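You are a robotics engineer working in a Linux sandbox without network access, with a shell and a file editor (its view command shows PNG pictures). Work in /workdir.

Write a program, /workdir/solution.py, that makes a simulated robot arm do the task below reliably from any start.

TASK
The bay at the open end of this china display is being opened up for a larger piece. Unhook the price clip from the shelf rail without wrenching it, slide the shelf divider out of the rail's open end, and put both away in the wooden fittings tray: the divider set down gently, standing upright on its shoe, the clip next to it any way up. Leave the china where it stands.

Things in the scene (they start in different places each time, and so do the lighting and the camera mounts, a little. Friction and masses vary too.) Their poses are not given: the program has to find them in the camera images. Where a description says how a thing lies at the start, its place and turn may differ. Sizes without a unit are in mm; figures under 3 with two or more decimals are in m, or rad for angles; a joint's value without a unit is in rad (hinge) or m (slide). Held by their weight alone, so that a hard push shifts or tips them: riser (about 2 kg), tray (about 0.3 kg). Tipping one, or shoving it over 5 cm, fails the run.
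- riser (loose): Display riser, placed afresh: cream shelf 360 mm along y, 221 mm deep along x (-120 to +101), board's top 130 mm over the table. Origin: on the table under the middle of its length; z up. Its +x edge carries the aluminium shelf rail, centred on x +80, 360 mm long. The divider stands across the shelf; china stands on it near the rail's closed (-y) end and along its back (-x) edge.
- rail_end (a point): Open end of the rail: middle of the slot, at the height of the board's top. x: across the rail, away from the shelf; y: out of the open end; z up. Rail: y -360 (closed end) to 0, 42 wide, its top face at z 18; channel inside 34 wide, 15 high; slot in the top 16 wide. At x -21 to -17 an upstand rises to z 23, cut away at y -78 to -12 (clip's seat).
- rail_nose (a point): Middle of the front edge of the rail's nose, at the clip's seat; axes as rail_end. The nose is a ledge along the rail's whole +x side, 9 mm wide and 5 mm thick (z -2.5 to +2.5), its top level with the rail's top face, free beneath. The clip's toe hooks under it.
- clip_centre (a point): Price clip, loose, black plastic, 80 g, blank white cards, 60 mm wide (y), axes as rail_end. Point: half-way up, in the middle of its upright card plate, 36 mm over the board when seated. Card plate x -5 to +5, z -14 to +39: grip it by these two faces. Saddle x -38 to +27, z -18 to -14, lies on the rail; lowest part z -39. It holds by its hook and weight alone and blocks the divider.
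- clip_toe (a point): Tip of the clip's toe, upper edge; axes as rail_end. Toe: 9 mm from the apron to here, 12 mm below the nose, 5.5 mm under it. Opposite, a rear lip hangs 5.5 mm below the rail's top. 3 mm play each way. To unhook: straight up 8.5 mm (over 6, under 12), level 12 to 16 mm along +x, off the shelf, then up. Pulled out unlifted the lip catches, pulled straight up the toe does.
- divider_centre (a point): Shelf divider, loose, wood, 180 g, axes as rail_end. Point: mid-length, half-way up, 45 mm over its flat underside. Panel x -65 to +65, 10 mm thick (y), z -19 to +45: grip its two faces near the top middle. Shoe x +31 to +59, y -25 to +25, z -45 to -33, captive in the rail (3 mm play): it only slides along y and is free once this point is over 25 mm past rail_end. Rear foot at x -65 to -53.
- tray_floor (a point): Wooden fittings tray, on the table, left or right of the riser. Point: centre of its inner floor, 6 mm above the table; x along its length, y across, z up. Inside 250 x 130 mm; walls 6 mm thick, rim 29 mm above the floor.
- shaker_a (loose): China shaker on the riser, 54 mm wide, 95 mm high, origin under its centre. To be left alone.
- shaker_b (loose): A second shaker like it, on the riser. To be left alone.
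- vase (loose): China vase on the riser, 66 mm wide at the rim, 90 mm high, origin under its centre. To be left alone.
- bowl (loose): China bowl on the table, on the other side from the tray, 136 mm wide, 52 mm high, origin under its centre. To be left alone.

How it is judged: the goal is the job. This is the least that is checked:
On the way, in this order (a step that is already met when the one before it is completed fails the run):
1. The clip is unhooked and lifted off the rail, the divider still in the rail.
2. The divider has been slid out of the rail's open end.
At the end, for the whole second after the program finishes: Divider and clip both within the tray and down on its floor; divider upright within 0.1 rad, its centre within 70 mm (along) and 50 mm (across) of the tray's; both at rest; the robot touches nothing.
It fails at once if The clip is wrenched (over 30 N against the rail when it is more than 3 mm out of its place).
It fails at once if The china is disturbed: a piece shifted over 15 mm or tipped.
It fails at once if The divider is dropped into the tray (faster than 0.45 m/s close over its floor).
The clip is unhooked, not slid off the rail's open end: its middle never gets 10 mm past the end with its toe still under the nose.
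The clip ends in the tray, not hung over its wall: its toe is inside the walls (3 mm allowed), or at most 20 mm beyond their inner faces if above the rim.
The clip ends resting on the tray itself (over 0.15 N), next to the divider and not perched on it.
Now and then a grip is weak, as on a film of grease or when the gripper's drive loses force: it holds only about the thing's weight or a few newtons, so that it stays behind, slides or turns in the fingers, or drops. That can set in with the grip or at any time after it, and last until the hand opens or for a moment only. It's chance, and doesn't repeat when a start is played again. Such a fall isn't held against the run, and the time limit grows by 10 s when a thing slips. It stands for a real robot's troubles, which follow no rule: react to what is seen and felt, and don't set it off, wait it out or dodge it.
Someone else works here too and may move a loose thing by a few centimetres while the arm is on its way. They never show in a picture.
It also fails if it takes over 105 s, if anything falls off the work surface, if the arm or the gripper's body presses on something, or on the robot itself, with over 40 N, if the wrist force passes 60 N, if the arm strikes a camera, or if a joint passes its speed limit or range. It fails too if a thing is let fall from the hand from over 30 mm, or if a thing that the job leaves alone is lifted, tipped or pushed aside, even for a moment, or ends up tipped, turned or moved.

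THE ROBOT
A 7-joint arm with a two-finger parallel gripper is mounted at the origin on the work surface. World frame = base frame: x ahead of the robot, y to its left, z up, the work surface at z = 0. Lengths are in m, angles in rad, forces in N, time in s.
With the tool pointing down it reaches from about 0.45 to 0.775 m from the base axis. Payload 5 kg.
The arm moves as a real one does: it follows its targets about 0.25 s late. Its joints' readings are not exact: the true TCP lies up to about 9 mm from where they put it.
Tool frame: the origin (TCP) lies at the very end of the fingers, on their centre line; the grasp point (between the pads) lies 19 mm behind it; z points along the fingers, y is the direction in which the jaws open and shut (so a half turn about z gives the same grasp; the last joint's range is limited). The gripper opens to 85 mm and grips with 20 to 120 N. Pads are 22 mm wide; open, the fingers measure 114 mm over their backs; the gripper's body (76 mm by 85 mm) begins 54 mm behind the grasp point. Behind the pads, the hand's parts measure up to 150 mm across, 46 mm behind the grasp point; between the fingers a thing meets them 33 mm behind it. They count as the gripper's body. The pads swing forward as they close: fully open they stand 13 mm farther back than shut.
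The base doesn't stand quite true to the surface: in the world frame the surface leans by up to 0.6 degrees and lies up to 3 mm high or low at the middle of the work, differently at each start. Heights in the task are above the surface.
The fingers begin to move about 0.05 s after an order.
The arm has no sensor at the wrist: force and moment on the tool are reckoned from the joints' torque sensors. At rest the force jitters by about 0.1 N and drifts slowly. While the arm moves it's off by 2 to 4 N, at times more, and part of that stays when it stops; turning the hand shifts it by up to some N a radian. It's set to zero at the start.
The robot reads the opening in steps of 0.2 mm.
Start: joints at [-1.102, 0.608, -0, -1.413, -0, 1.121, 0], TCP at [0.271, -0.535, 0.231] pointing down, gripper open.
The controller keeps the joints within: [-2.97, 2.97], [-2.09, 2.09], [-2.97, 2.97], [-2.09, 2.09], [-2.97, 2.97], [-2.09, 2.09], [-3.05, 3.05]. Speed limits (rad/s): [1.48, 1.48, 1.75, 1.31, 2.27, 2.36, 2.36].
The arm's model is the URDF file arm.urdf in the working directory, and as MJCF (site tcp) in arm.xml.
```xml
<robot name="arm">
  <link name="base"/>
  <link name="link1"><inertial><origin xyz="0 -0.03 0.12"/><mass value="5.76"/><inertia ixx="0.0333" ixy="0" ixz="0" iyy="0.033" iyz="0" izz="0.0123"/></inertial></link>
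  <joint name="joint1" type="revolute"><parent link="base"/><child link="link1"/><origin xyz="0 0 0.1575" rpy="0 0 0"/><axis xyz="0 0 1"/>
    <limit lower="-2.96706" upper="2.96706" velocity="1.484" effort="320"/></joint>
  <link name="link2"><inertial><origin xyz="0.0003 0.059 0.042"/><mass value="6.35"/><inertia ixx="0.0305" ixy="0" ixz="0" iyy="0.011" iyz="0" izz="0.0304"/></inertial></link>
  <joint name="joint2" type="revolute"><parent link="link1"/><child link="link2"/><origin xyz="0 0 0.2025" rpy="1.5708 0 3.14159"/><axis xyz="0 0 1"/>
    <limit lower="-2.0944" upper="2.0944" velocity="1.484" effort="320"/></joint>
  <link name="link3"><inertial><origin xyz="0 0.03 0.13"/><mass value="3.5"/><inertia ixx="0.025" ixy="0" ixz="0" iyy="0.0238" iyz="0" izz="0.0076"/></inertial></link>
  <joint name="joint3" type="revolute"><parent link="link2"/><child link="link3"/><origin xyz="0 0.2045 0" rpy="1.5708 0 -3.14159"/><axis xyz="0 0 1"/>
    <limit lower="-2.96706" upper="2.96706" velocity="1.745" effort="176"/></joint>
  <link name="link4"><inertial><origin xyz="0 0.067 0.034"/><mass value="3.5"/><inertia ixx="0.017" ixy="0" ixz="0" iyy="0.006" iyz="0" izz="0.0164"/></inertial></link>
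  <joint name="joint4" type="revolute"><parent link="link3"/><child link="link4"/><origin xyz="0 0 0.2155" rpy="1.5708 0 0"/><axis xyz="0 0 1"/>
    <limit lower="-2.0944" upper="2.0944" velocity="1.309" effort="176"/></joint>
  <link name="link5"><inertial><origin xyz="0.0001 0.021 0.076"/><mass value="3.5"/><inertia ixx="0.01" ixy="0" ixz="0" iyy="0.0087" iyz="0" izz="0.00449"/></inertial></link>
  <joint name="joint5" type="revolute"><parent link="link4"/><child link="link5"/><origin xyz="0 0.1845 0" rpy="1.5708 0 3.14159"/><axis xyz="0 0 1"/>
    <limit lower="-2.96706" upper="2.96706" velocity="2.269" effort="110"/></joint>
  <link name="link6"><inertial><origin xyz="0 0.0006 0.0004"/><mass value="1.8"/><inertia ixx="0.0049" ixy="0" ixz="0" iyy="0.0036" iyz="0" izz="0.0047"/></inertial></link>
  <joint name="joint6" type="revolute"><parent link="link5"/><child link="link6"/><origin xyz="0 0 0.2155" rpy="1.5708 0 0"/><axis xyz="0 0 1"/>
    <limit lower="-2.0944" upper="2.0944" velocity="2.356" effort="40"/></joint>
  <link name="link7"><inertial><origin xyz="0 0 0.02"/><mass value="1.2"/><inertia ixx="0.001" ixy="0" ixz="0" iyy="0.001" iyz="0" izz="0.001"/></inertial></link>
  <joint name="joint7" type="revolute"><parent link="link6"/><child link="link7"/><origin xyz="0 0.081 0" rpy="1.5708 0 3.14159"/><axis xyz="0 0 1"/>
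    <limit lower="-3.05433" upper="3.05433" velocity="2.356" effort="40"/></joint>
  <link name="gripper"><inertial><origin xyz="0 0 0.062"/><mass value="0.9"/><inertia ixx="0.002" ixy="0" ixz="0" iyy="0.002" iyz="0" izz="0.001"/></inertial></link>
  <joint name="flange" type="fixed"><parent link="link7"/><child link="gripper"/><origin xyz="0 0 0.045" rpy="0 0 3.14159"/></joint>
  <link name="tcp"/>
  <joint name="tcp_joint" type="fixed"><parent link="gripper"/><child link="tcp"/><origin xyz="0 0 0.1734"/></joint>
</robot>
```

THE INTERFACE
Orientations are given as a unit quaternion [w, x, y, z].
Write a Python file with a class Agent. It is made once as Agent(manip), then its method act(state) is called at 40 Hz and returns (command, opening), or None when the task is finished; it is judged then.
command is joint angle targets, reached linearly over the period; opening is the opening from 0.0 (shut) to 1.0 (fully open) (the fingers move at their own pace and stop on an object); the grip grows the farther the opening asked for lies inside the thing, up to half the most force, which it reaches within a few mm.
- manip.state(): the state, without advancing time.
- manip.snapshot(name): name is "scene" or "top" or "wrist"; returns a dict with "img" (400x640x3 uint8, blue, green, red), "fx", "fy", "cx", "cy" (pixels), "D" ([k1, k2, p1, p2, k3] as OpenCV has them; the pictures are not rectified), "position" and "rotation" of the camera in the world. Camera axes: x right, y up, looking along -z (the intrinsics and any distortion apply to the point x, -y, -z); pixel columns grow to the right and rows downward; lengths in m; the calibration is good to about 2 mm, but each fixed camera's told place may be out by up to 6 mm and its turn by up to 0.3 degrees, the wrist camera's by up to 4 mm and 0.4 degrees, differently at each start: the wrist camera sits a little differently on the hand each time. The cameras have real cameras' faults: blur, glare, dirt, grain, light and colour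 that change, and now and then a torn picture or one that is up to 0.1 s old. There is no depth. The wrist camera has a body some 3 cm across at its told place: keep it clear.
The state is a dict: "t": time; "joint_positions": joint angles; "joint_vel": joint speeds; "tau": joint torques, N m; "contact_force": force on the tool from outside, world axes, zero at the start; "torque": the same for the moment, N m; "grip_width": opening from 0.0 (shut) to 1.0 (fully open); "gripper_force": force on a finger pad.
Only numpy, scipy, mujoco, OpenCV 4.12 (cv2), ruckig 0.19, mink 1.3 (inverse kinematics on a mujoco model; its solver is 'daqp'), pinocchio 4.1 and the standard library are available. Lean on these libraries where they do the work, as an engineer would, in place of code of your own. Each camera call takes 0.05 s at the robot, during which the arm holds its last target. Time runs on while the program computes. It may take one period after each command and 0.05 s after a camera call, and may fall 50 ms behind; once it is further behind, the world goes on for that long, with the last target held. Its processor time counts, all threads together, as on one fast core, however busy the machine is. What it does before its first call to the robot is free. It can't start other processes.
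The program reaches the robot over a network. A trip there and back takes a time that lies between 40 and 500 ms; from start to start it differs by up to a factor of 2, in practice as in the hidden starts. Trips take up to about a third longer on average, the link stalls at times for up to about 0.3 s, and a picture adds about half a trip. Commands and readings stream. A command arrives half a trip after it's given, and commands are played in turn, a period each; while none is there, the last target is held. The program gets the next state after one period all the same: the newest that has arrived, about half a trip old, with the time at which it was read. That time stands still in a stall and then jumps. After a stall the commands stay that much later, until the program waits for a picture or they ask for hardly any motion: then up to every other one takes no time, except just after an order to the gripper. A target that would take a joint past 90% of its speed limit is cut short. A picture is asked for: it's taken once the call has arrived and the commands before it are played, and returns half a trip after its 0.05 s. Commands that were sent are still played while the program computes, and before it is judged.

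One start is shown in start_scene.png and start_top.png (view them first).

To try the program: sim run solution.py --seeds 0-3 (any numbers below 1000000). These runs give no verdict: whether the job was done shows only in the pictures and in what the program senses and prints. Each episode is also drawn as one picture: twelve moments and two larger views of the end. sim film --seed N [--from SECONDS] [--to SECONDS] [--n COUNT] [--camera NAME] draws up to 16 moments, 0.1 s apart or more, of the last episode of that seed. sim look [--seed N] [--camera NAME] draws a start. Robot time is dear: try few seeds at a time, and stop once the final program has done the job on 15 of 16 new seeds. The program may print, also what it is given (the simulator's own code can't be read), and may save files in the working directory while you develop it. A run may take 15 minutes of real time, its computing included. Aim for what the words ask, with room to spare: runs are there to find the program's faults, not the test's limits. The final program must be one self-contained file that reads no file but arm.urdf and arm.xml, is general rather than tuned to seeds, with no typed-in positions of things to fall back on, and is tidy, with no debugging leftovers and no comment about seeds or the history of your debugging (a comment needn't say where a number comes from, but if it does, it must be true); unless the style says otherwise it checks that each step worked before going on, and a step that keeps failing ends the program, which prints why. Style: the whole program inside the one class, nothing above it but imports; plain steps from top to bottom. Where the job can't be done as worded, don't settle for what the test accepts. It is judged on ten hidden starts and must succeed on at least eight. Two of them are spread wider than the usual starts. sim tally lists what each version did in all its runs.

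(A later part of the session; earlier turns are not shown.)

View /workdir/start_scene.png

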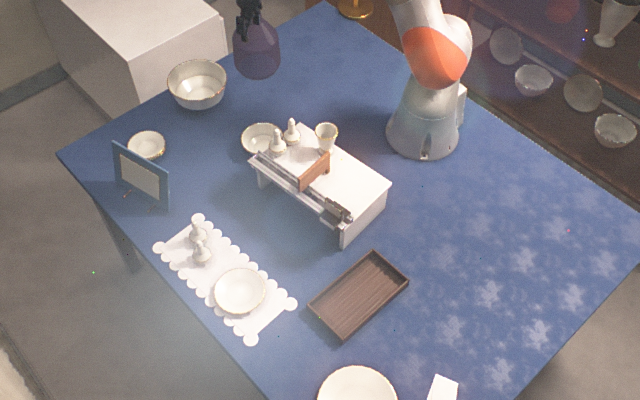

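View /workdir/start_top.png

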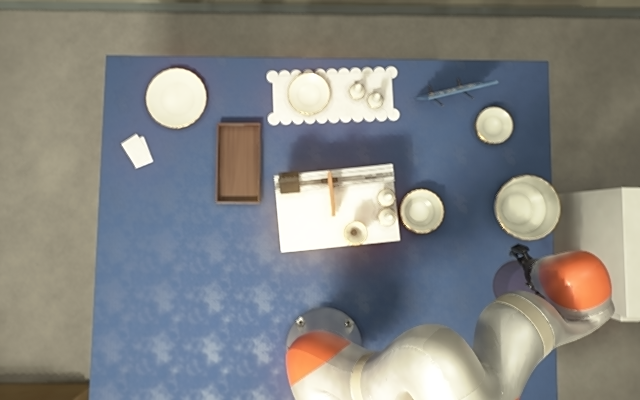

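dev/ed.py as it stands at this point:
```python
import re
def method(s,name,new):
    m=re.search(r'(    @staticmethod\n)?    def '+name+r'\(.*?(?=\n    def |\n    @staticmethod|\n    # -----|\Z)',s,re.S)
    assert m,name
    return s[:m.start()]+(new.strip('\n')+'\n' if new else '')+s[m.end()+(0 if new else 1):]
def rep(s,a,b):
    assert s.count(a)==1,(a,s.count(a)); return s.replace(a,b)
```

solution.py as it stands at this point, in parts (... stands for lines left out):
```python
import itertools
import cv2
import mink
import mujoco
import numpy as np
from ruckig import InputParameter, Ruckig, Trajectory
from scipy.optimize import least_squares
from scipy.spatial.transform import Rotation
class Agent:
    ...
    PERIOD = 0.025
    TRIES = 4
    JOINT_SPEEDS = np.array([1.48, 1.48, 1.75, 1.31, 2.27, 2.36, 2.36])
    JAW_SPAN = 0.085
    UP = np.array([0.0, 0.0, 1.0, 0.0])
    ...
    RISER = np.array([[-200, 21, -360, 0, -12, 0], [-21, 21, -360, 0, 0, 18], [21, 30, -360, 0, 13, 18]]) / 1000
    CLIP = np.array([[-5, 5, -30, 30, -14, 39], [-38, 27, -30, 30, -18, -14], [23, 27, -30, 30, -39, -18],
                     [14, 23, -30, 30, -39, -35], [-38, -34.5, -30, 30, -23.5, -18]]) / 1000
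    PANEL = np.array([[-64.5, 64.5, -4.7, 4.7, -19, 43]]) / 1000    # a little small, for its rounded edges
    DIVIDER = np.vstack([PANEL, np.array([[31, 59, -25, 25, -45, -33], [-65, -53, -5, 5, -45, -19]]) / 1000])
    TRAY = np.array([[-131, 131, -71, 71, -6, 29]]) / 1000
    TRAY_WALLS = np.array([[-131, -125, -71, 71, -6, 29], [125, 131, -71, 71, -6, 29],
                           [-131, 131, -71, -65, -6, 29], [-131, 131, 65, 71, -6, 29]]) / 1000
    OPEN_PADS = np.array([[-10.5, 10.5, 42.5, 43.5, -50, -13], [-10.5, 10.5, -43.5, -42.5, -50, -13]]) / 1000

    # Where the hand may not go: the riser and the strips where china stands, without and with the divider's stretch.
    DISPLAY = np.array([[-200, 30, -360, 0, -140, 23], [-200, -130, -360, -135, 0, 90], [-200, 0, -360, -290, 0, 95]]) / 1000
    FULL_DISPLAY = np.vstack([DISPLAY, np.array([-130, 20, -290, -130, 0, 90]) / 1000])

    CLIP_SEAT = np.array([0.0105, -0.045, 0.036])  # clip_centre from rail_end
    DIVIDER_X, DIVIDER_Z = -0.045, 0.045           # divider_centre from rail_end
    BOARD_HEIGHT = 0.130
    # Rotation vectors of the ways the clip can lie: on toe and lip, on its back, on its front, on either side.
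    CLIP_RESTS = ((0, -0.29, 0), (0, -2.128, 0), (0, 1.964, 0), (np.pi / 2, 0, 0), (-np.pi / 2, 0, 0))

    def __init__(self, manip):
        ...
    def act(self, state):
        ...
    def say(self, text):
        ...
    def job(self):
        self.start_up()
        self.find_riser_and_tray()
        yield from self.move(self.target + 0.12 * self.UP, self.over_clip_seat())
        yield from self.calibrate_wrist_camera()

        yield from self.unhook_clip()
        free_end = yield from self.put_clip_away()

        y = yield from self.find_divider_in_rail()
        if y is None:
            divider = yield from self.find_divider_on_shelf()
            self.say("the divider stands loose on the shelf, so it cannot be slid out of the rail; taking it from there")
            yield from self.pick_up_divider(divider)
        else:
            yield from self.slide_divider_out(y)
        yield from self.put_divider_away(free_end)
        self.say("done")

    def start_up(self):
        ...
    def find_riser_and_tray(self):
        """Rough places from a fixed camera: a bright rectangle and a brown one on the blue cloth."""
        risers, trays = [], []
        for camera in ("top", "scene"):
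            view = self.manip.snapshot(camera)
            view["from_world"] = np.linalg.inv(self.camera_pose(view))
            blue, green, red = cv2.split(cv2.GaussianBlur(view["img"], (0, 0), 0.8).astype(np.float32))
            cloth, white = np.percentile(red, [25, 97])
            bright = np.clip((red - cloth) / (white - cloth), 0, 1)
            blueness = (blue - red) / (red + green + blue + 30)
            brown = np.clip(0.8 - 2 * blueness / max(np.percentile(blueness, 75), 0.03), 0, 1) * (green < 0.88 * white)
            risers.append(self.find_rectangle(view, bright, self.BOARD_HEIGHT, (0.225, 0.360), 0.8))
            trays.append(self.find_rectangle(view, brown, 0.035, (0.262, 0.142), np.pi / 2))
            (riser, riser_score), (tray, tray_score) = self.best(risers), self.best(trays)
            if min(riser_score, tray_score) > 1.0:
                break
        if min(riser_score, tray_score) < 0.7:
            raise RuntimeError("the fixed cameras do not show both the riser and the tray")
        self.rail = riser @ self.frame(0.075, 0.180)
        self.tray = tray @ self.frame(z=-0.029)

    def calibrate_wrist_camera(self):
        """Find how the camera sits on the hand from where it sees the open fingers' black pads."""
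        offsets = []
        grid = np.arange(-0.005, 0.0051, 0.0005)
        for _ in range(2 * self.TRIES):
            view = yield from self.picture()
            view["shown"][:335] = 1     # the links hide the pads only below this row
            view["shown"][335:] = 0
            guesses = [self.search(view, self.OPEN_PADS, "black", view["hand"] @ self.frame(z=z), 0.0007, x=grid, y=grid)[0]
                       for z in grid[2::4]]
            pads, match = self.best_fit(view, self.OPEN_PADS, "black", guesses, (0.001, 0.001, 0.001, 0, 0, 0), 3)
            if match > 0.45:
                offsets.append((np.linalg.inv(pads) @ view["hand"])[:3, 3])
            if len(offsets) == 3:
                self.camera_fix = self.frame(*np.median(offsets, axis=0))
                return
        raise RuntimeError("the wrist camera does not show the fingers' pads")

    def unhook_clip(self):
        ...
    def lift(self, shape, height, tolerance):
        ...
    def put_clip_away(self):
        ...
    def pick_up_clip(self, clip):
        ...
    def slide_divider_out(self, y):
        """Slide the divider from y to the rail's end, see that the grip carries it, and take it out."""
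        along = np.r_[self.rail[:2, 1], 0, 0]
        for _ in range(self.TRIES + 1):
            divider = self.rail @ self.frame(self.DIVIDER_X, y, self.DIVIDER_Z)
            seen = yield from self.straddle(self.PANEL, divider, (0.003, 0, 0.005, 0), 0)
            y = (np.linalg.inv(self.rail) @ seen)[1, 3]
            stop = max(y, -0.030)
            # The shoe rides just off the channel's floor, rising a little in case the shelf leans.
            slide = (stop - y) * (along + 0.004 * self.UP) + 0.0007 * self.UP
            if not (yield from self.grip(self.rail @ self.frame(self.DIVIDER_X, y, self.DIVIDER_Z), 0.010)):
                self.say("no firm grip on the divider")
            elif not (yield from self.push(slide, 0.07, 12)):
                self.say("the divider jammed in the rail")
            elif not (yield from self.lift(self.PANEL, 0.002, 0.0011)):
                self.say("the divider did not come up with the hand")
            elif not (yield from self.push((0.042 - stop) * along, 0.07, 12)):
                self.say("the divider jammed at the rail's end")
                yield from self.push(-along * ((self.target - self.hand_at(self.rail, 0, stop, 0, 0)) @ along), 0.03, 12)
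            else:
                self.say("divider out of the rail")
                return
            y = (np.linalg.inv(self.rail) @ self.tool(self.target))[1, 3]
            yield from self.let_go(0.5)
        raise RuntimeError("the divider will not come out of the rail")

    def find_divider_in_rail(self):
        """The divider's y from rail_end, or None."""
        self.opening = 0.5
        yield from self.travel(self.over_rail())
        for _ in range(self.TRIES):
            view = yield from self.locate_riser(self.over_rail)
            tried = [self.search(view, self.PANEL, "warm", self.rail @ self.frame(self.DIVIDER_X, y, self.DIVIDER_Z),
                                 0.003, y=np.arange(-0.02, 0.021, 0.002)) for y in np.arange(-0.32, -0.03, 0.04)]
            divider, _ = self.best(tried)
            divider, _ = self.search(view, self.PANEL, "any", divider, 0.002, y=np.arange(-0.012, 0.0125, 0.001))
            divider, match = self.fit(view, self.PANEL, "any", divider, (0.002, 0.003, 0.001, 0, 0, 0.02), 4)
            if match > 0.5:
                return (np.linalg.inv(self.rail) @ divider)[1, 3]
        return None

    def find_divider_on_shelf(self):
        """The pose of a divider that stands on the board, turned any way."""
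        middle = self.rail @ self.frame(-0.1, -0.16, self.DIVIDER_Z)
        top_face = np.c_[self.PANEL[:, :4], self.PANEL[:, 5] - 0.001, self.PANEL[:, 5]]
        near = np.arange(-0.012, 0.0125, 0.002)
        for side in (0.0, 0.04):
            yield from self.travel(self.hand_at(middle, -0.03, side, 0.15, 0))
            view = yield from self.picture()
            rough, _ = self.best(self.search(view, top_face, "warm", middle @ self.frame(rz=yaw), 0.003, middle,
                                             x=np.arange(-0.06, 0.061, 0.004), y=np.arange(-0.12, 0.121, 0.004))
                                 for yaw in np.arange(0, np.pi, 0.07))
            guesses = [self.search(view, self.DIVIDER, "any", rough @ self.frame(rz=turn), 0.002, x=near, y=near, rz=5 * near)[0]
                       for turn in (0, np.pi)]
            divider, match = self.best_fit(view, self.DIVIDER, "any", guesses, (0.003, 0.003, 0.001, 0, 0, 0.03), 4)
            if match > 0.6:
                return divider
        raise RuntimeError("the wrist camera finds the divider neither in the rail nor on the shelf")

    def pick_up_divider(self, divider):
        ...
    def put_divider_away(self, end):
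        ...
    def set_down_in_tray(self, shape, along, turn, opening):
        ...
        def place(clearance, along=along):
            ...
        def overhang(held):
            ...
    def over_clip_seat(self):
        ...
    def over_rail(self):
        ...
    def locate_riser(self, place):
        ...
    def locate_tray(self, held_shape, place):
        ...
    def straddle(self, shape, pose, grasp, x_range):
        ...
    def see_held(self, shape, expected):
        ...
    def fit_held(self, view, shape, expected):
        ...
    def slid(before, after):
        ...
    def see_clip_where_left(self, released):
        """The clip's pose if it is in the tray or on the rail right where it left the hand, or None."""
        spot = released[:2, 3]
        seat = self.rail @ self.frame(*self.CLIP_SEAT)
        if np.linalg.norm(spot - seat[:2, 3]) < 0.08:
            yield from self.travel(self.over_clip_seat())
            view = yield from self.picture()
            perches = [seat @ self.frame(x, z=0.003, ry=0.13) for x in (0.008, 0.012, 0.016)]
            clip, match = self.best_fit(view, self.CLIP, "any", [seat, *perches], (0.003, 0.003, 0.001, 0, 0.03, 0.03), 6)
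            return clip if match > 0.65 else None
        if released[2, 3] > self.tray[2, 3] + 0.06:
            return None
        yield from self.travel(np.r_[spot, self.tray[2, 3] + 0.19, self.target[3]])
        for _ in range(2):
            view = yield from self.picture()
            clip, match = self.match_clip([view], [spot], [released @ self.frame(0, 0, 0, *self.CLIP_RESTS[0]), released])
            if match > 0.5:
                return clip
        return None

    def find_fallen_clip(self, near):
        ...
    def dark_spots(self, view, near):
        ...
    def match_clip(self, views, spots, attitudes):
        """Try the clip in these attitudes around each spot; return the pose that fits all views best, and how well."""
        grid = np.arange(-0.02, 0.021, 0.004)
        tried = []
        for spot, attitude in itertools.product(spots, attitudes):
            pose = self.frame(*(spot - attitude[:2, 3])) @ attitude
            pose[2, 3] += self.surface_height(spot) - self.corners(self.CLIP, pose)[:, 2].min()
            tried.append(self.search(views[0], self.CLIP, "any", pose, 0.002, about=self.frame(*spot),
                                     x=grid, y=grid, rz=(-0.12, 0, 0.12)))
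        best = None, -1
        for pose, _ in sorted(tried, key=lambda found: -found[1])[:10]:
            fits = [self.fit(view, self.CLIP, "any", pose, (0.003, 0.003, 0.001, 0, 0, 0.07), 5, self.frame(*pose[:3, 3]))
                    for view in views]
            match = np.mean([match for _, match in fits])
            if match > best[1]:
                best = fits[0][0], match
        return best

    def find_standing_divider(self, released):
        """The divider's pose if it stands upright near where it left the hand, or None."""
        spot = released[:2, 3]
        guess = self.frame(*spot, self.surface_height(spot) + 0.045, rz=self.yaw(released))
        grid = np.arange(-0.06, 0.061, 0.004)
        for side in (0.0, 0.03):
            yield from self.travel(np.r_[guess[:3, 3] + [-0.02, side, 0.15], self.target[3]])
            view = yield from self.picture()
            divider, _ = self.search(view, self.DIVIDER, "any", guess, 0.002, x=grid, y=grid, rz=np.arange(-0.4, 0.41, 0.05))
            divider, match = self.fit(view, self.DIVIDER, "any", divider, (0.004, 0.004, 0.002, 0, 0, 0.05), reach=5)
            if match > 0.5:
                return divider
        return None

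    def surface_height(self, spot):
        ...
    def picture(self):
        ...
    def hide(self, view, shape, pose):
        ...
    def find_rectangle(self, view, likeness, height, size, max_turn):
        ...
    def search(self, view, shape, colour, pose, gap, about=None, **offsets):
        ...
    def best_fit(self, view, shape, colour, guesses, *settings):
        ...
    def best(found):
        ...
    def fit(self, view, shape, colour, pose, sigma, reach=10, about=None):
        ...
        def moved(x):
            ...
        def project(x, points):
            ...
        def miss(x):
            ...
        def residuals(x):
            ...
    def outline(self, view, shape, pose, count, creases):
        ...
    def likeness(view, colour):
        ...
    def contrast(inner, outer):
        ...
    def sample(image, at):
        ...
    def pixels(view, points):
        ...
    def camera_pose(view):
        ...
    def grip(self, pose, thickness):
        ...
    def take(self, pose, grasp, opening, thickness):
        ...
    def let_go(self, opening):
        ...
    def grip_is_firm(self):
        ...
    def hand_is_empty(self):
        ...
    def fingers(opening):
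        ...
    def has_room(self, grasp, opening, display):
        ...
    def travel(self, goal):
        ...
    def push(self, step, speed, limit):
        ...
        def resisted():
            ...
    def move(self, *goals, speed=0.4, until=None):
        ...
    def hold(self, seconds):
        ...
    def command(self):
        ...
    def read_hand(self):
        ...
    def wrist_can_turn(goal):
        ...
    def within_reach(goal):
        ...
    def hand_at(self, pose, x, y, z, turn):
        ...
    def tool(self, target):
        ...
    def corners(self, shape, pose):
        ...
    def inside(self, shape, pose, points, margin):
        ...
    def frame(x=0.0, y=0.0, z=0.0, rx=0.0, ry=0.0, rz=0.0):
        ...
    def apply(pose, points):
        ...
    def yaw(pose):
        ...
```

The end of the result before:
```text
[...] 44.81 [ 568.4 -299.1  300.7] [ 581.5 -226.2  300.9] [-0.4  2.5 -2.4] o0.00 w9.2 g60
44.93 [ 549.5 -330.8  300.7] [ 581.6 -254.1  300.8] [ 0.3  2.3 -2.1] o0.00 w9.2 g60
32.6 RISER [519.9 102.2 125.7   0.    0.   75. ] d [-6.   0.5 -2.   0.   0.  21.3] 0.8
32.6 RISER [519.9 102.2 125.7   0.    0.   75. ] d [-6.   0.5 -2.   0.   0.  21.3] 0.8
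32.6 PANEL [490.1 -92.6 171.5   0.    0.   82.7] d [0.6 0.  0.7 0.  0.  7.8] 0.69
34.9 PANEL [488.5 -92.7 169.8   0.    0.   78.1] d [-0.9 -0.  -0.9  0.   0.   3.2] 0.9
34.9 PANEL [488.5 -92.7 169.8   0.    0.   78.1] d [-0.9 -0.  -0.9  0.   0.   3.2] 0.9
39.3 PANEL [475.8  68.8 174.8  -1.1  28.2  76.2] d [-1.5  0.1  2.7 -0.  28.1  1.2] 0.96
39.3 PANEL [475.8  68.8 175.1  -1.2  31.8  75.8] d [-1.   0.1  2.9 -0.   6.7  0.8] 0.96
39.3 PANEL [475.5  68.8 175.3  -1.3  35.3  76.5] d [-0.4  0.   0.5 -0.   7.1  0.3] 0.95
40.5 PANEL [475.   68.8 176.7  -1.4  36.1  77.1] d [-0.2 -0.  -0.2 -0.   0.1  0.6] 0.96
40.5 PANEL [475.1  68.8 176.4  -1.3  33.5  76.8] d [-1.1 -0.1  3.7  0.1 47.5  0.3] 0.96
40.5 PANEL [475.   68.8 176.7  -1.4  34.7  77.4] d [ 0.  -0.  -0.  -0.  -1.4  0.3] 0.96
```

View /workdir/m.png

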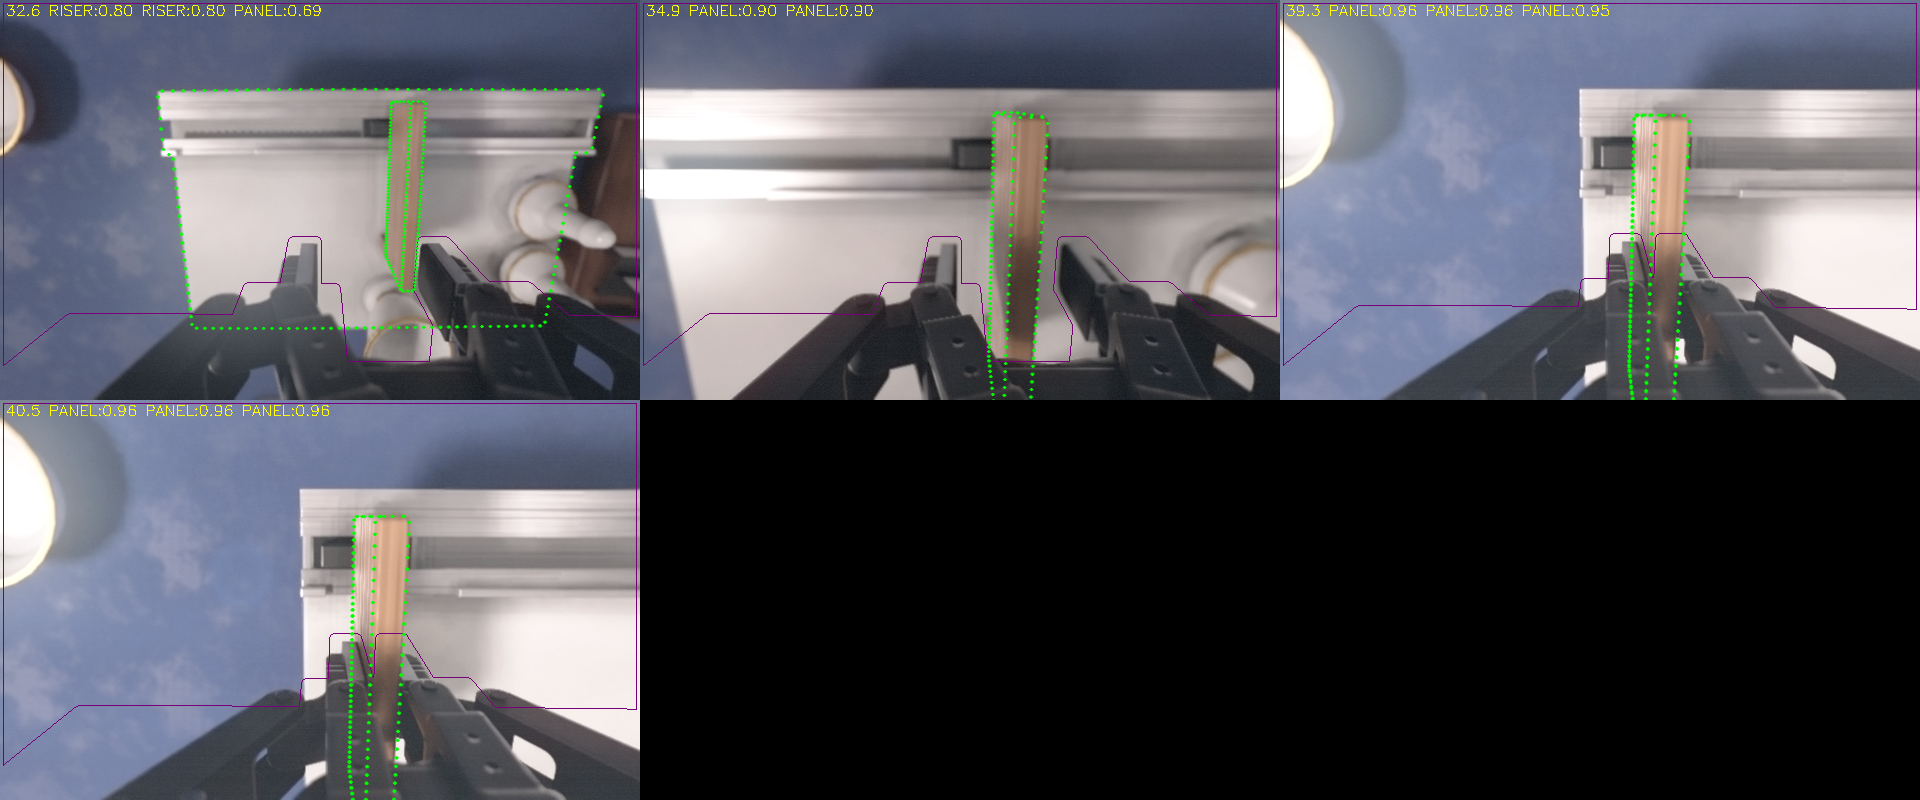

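```bash
cd /workdir; cat > dev/slide.py <<'E'
import sys,pickle,glob,numpy as np
np.set_printoptions(precision=1,suppress=True,linewidth=220)
for f in sys.argv[1:]:
    try: log,views=pickle.load(open(f,'rb'))
    except Exception: continue
    t=np.array([l[0]['t'] for l in log]); F=np.array([l[0]['contact_force'] for l in log]); T=np.array([l[1] for l in log]); o=np.array([l[2] for l in log])
    for i in np.where((o[1:]==0)&(o[:-1]>0))[0]:
        up=np.where((T[i:,2]>T[i,2]+0.006)|((o[i:]>0)&(np.arange(len(o)-i)>2)))[0]
        j=i+(up[0] if len(up) else len(o)-i-1); f0=F[i-4:i].mean(0)
        D=np.linalg.norm(T[j,:2]-T[i,:2])
        if abs(T[i,3])<0.6 and T[i,2]>0.15:
            d=F[i:j]-f0
            print(f[-19:],f't{t[i]:.1f} len{D*1e3:.0f} x[{d[:,0].min():.0f},{d[:,0].max():.0f}] y[{d[:,1].min():.0f},{d[:,1].max():.0f}] z',' '.join(f'{z:.0f}' for z in d[20::8,2]))
        else:
            d=F[i:j+60]-f0
            print('      clip',f't{t[i]:.1f} x[{d[:,0].min():.0f},{d[:,0].max():.0f}] y[{d[:,1].min():.0f},{d[:,1].max():.0f}] z[{d[:,2].min():.0f},{d[:,2].max():.0f}]')
E
python3 dev/slide.py data/r_*.pkl
```

```text
      clip t9.2 x[-1,3] y[-1,1] z[-4,3]
1799217906_4144.pkl t33.6 len0 x[-6,7] y[-2,2] z 2 2 2 2 2 -1 -2 -2 -2 -2 -3 -3 -2 -2 -2 -2 0 2 -0 -1 -2 -2 -2 -2 -3 -2 -2 -2 -2 -0 0 1 0 1 0 -2 -2 -3 -3 -3 -3 -4 -4 -5 -5
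      clip t9.3 x[-2,2] y[-1,1] z[-5,9]
      clip t34.4 x[-4,1] y[-1,3] z[-6,23]
      clip t8.2 x[-0,2] y[-2,0] z[-4,5]
1799218569_4051.pkl t33.8 len145 x[-2,3] y[-3,1] z 1 -1 -1 -1 -1 -2 -2 -3 -2 -2 -2 -1 -1 -2 -1 -1 -1 -1 -1 -2 -2
1799218569_4051.pkl t45.8 len72 x[-1,1] y[-3,1] z 1 1 -1 -3 -3 -3 -3 -4 -4 -4 -4 -5 -4 -4 -4 -3 -3 -4 -4
      clip t12.5 x[-0,0] y[-0,0] z[-1,0]
      clip t17.4 x[-0,1] y[-0,0] z[-0,2]
      clip t9.0 x[-1,1] y[-1,2] z[-5,8]
      clip t39.1 x[-2,2] y[-2,1] z[-7,19]
      clip t80.9 x[-1,2] y[-3,2] z[-6,6]
      clip t8.0 x[-1,0] y[-0,1] z[-3,8]
1799219301_4048.pkl t35.9 len267 x[-3,1] y[-7,3] z 3 3 1 1 1 4 3 3 3 3 2 2 3 3 4 3 4 4 3 3 0 -0 -0 -1 -0 1 -1 -2 -2 -1 -2 -2
      clip t8.1 x[-3,2] y[-0,1] z[-3,10]
1799219308_4073.pkl t36.2 len233 x[-2,1] y[-4,3] z 2 2 2 2 2 -1 -3 -2 -1 -1 -1 -3 -1 -1 -1 -2 -2 -2 -1 -2 -2 -4 -3 -2 -2 -1 -2 -2 -1 -2
      clip t7.9 x[-1,2] y[-0,1] z[-4,7]
1799219317_4068.pkl t32.0 len128 x[-2,2] y[-7,1] z 4 5 4 5 6 6 7 11 13 14 14 15 17 18 17 17 -0 -2 -1
1799219317_4068.pkl t41.9 len80 x[-2,1] y[-3,2] z 3 3 4 1 -3 -4 -3 -4 -3 -4 -3 -4 -3 -3 -3 -3 -2 -3 -4
      clip t8.8 x[-3,0] y[-1,0] z[-3,13]
      clip t8.4 x[-1,1] y[-1,1] z[-5,4]
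1799219947_3858.pkl t33.1 len233 x[-2,2] y[-5,0] z 4 4 4 4 2 1 1 -1 -1 1 0 -1 -2 -1 -2 -2 -2 -2 -5 -6 -6 -6 -6 -3 -5 -4 -5 -3 -3
      clip t8.5 x[-1,1] y[-0,1] z[-3,4]
1799219948_4068.pkl t33.8 len194 x[-2,0] y[-3,1] z 4 4 4 4 3 2 3 3 1 1 1 0 -0 -1 -1 -2 -3 -3 -3 -3 -2 -1 -2 -2 -1 -1 -2
      clip t9.2 x[-1,-0] y[-0,2] z[-5,5]
1799219952_4342.pkl t35.0 len230 x[-2,1] y[-3,1] z 1 1 2 1 -3 -4 -3 -2 -3 -4 -4 -4 -4 -3 -3 -3 -3 -3 -4 -4 -8 -9 -8 -8 -7 -8 -8 -5 -4
      clip t8.3 x[-2,0] y[-1,1] z[-3,14]
1799220027_4180.pkl t35.3 len234 x[-3,1] y[-5,0] z 2 2 2 1 -2 -2 -1 -1 -1 -2 -2 -1 -2 -2 -2 -2 -2 -2 -2 -9 -12 -12 -13 -11 -12 -13 -12 -8 -1 -1
      clip t8.7 x[-1,3] y[-1,0] z[-4,14]
1799220105_4446.pkl t33.7 len125 x[-1,3] y[-3,0] z 2 3 1 1 -2 -3 -3 -3 -3 -3 -3 -2 -3 -3 -2 -2 -3 -4
1799220105_4446.pkl t41.4 len73 x[-1,2] y[-2,1] z 4 2 3 -2 -2 -2 -2 -3 -3 -3 -3 -3 -3 -4 -2 -4 -3 -3
      clip t8.4 x[-3,0] y[-1,0] z[-3,13]
1799220295_4453.pkl t33.0 len260 x[-1,4] y[-4,0] z 2 2 3 -2 -3 -2 -1 -5 -4 -4 -4 -4 -4 -3 -4 -3 -4 -4 -4 -5 -5 -5 -5 -5 -4 -5 -4 -3 -4 -4 -3
      clip t8.2 x[-1,1] y[-1,0] z[-5,4]
1799220464_3858.pkl t23.6 len12 x[-1,1] y[-3,0] z 6 6 -1 -2 -1 -1 -0 1 1 0 0 -0
1799220464_3858.pkl t43.7 len233 x[-1,4] y[-3,1] z 4 4 4 3 2 1 3 2 1 1 0 -0 -1 -1 -1 -1 -0 -0 -4 -4 -4 -4 -4 -3 -4 -2 -3 -3 -2 -2
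      clip t8.0 x[-1,1] y[-1,0] z[-5,5]
      clip t30.3 x[-2,2] y[-0,3] z[-7,10]
1799220489_4051.pkl t49.0 len218 x[-3,0] y[-4,3] z 3 3 3 2 1 1 -1 -1 -1 -4 -1 -2 -4 -3 -3 -3 -3 -4 -4 -5 -4 -4 -4 -3 -3 -3 -2 -3
      clip t8.3 x[-1,1] y[-1,1] z[-4,4]
      clip t21.2 x[-4,0] y[-1,0] z[-3,5]
      clip t28.9 x[-1,15] y[-1,2] z[-2,4]
      clip t34.6 x[-2,12] y[-0,2] z[-4,5]
      clip t8.7 x[-3,1] y[-1,1] z[-3,5]
      clip t8.6 x[-2,1] y[-0,2] z[-4,5]
      clip t8.7 x[-3,0] y[-1,1] z[-3,3]
      clip t8.7 x[-1,1] y[-0,1] z[-3,4]
1799222128_4211.pkl t35.7 len194 x[-1,3] y[-2,2] z 1 0 -0 -1 -1 -3 -3 -2 -3 -3 -3 -5 -4 -2 -2 -2 -3 -3 -4 -4 -4 -4 -4
1799222128_4211.pkl t44.2 len73 x[-1,1] y[-4,0] z 2 2 2 -2 -2 -2 -2 -2 -3 -3 -3 -4 -3 -3 -2 -2 -2 -2
      clip t8.6 x[-2,1] y[-1,2] z[-4,7]
      clip t42.1 x[-3,2] y[-3,0] z[-7,12]
      clip t8.7 x[-3,0] y[-1,1] z[-3,3]
1799222293_4098.pkl t41.3 len0 x[-1,0] y[-0,1] z 4 2
```

```bash
cd /workdir; python3 - <<'E'
import sys; sys.path.insert(0,'dev')
from ed import *
s=open('solution.py').read()
s=rep(s,'''            # The shoe rides just off the channel's floor, rising a little in case the shelf leans.
            slide = (stop - y) * (along + 0.004 * self.UP) + 0.0007 * self.UP
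''','''            slide = (stop - y) * along + 0.001 * self.UP    # the shoe rides just off the channel's floor
            unloaded = self.state["contact_force"][2]
''')
s=rep(s,"self.push(slide, 0.07, 12)","self.push(slide, 0.07, 9)")
s=rep(s,"self.push((0.042 - stop) * along, 0.07, 12)","self.draw_off_rail((0.042 - stop) * along, unloaded)")
s=rep(s,'''                yield from self.push(-along * ((self.target - self.hand_at(self.rail, 0, stop, 0, 0)) @ along), 0.03, 12)
''','''                beyond = (self.target - self.hand_at(self.rail, 0, stop, 0, 0)) @ along
                yield from self.push(-beyond * along, 0.03, 9)
''')
s=rep(s,'''    def find_divider_in_rail(self):''','''    def draw_off_rail(self, step, unloaded):
        """Lower the raised shoe clear of the rail's lips, by which it would drag the riser, and draw it out."""
        on_lips = unloaded - self.state["contact_force"][2] > 6
        yield from self.move(self.target - (0.002 if on_lips else 0.001) * self.UP, speed=0.02)
        return (yield from self.push(step, 0.07, 9))

    def find_divider_in_rail(self):''')
# line lengths
s=rep(s,'''    DISPLAY = np.array([[-200, 30, -360, 0, -140, 23], [-200, -130, -360, -135, 0, 90], [-200, 0, -360, -290, 0, 95]]) / 1000
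''','''    DISPLAY = np.array([[-200, 30, -360, 0, -140, 23], [-200, -130, -360, -135, 0, 90],
                        [-200, 0, -360, -290, 0, 95]]) / 1000
''')
s=rep(s,'''            guesses = [self.search(view, self.OPEN_PADS, "black", view["hand"] @ self.frame(z=z), 0.0007, x=grid, y=grid)[0]
                       for z in grid[2::4]]
''','''            guesses = [self.search(view, self.OPEN_PADS, "black", view["hand"] @ self.frame(z=z), 0.0007,
                                   x=grid, y=grid)[0] for z in grid[2::4]]
''')
s=rep(s,'''            guesses = [self.search(view, self.DIVIDER, "any", rough @ self.frame(rz=turn), 0.002, x=near, y=near, rz=5 * near)[0]
                       for turn in (0, np.pi)]
''','''            guesses = [self.search(view, self.DIVIDER, "any", rough @ self.frame(rz=turn), 0.002,
                                   x=near, y=near, rz=5 * near)[0] for turn in (0, np.pi)]
''')
s=rep(s,'''            self.say("the divider stands loose on the shelf, so it cannot be slid out of the rail; taking it from there")
''','''            self.say("the divider is not in the rail, so it cannot be slid out; taking it from the shelf")
''')
s=rep(s,'''            clip, match = self.best_fit(view, self.CLIP, "any", [seat, *perches], (0.003, 0.003, 0.001, 0, 0.03, 0.03), 6)
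''','''            sigma = (0.003, 0.003, 0.001, 0, 0.03, 0.03)
            clip, match = self.best_fit(view, self.CLIP, "any", [seat, *perches], sigma, 6)
''')
s=rep(s,'''            clip, match = self.match_clip([view], [spot], [released @ self.frame(0, 0, 0, *self.CLIP_RESTS[0]), released])
''','''            settled = released @ self.frame(0, 0, 0, *self.CLIP_RESTS[0])
            clip, match = self.match_clip([view], [spot], [settled, released])
''')
s=rep(s,'''            fits = [self.fit(view, self.CLIP, "any", pose, (0.003, 0.003, 0.001, 0, 0, 0.07), 5, self.frame(*pose[:3, 3]))
                    for view in views]
''','''            fits = [self.fit(view, self.CLIP, "any", pose, (0.003, 0.003, 0.001, 0, 0, 0.07), 5,
                             about=self.frame(*pose[:3, 3])) for view in views]
''')
s=rep(s,'''            divider, _ = self.search(view, self.DIVIDER, "any", guess, 0.002, x=grid, y=grid, rz=np.arange(-0.4, 0.41, 0.05))
''','''            divider, _ = self.search(view, self.DIVIDER, "any", guess, 0.002,
                                     x=grid, y=grid, rz=np.arange(-0.4, 0.41, 0.05))
''')
s=rep(s,'''            blue, green, red = cv2.split(cv2.GaussianBlur(view["img"], (0, 0), 0.8).astype(np.float32))
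            cloth, white = np.percentile(red, [25, 97])
            bright = np.clip((red - cloth) / (white - cloth), 0, 1)
            blueness = (blue - red) / (red + green + blue + 30)
            brown = np.clip(0.8 - 2 * blueness / max(np.percentile(blueness, 75), 0.03), 0, 1) * (green < 0.88 * white)
''','''            blue, green, red = cv2.split(cv2.GaussianBlur(view["img"], (0, 0), 0.8).astype(np.float32))
            cloth, white = np.percentile(red, [25, 97])
            bright = np.clip((red - cloth) / (white - cloth), 0, 1)
            blueness = (blue - red) / (red + green + blue + 30)
            blueness /= max(np.percentile(blueness, 75), 0.03)
            brown = np.clip(0.8 - 2 * blueness, 0, 1) * (green < 0.88 * white)
''')
open('solution.py','w').write(s)
E
awk 'length>120{print FNR": "length}' solution.py; cat solution.py dev/shim.py > dev/run.py; sim run dev/run.py --seeds 9,529; sim tally | tail -2
```

```text
seed 9: ran (65.31 s, 4.84 s of it while the program computed)
  peaks (forces smoothed over 0.04 s; joint_speed as a share of its limit): {'wrist_N': 17.11, 'joint_speed': 0.58}; upsets: ['tray was moved 22 mm at 24.6 s']
  printed:
     11.0 the clip did not come up with the hand   [ 0.0]
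     20.4 clip unhooked   [ rel z127.7 g16 Fmax1 0.3 -0.4]
     35.5 clip in the tray   [ rel z6.4 g7 Fmax17]
     49.2 divider out of the rail   [ 0.8]
     63.2 divider upright in the tray   [ rel z3.6 g7 Fmax19]
     63.2 done   []
    file data/r_1799222731_4180.pkl trip 0.12
seed 529: ran (62.08 s, 4.56 s of it while the program computed)
  peaks (forces smoothed over 0.04 s; joint_speed as a share of its limit): {'wrist_N': 19.09, 'joint_speed': 0.75}; upsets: ['tray was moved 34 mm at 23.2 s']
  printed:
     11.3 the clip did not come up with the hand   [ 0.1]
     20.8 clip unhooked   [ rel z128.1 g15 Fmax1 0.6 0.8]
     35.1 clip in the tray   [ rel z2.4 g7 Fmax20]
     48.1 divider out of the rail   [ 0.3]
     59.9 divider upright in the tray   [ rel z2.6 g7 Fmax21]
     59.9 done   []
    file data/r_1799222726_4024.pkl trip 0.12
seed 9 drawn, picture: /workdir/pics/film_37_9.png
seed 529 drawn, picture: /workdir/pics/film_37_529.png
2 run
version 16, dev/run.py: 2 runs, on seeds 9,529; peak wrist force 19 N, highest fall 2 mm, largest shift of a thing to be left alone 0 mm
The program as it stands hasn't run.
```

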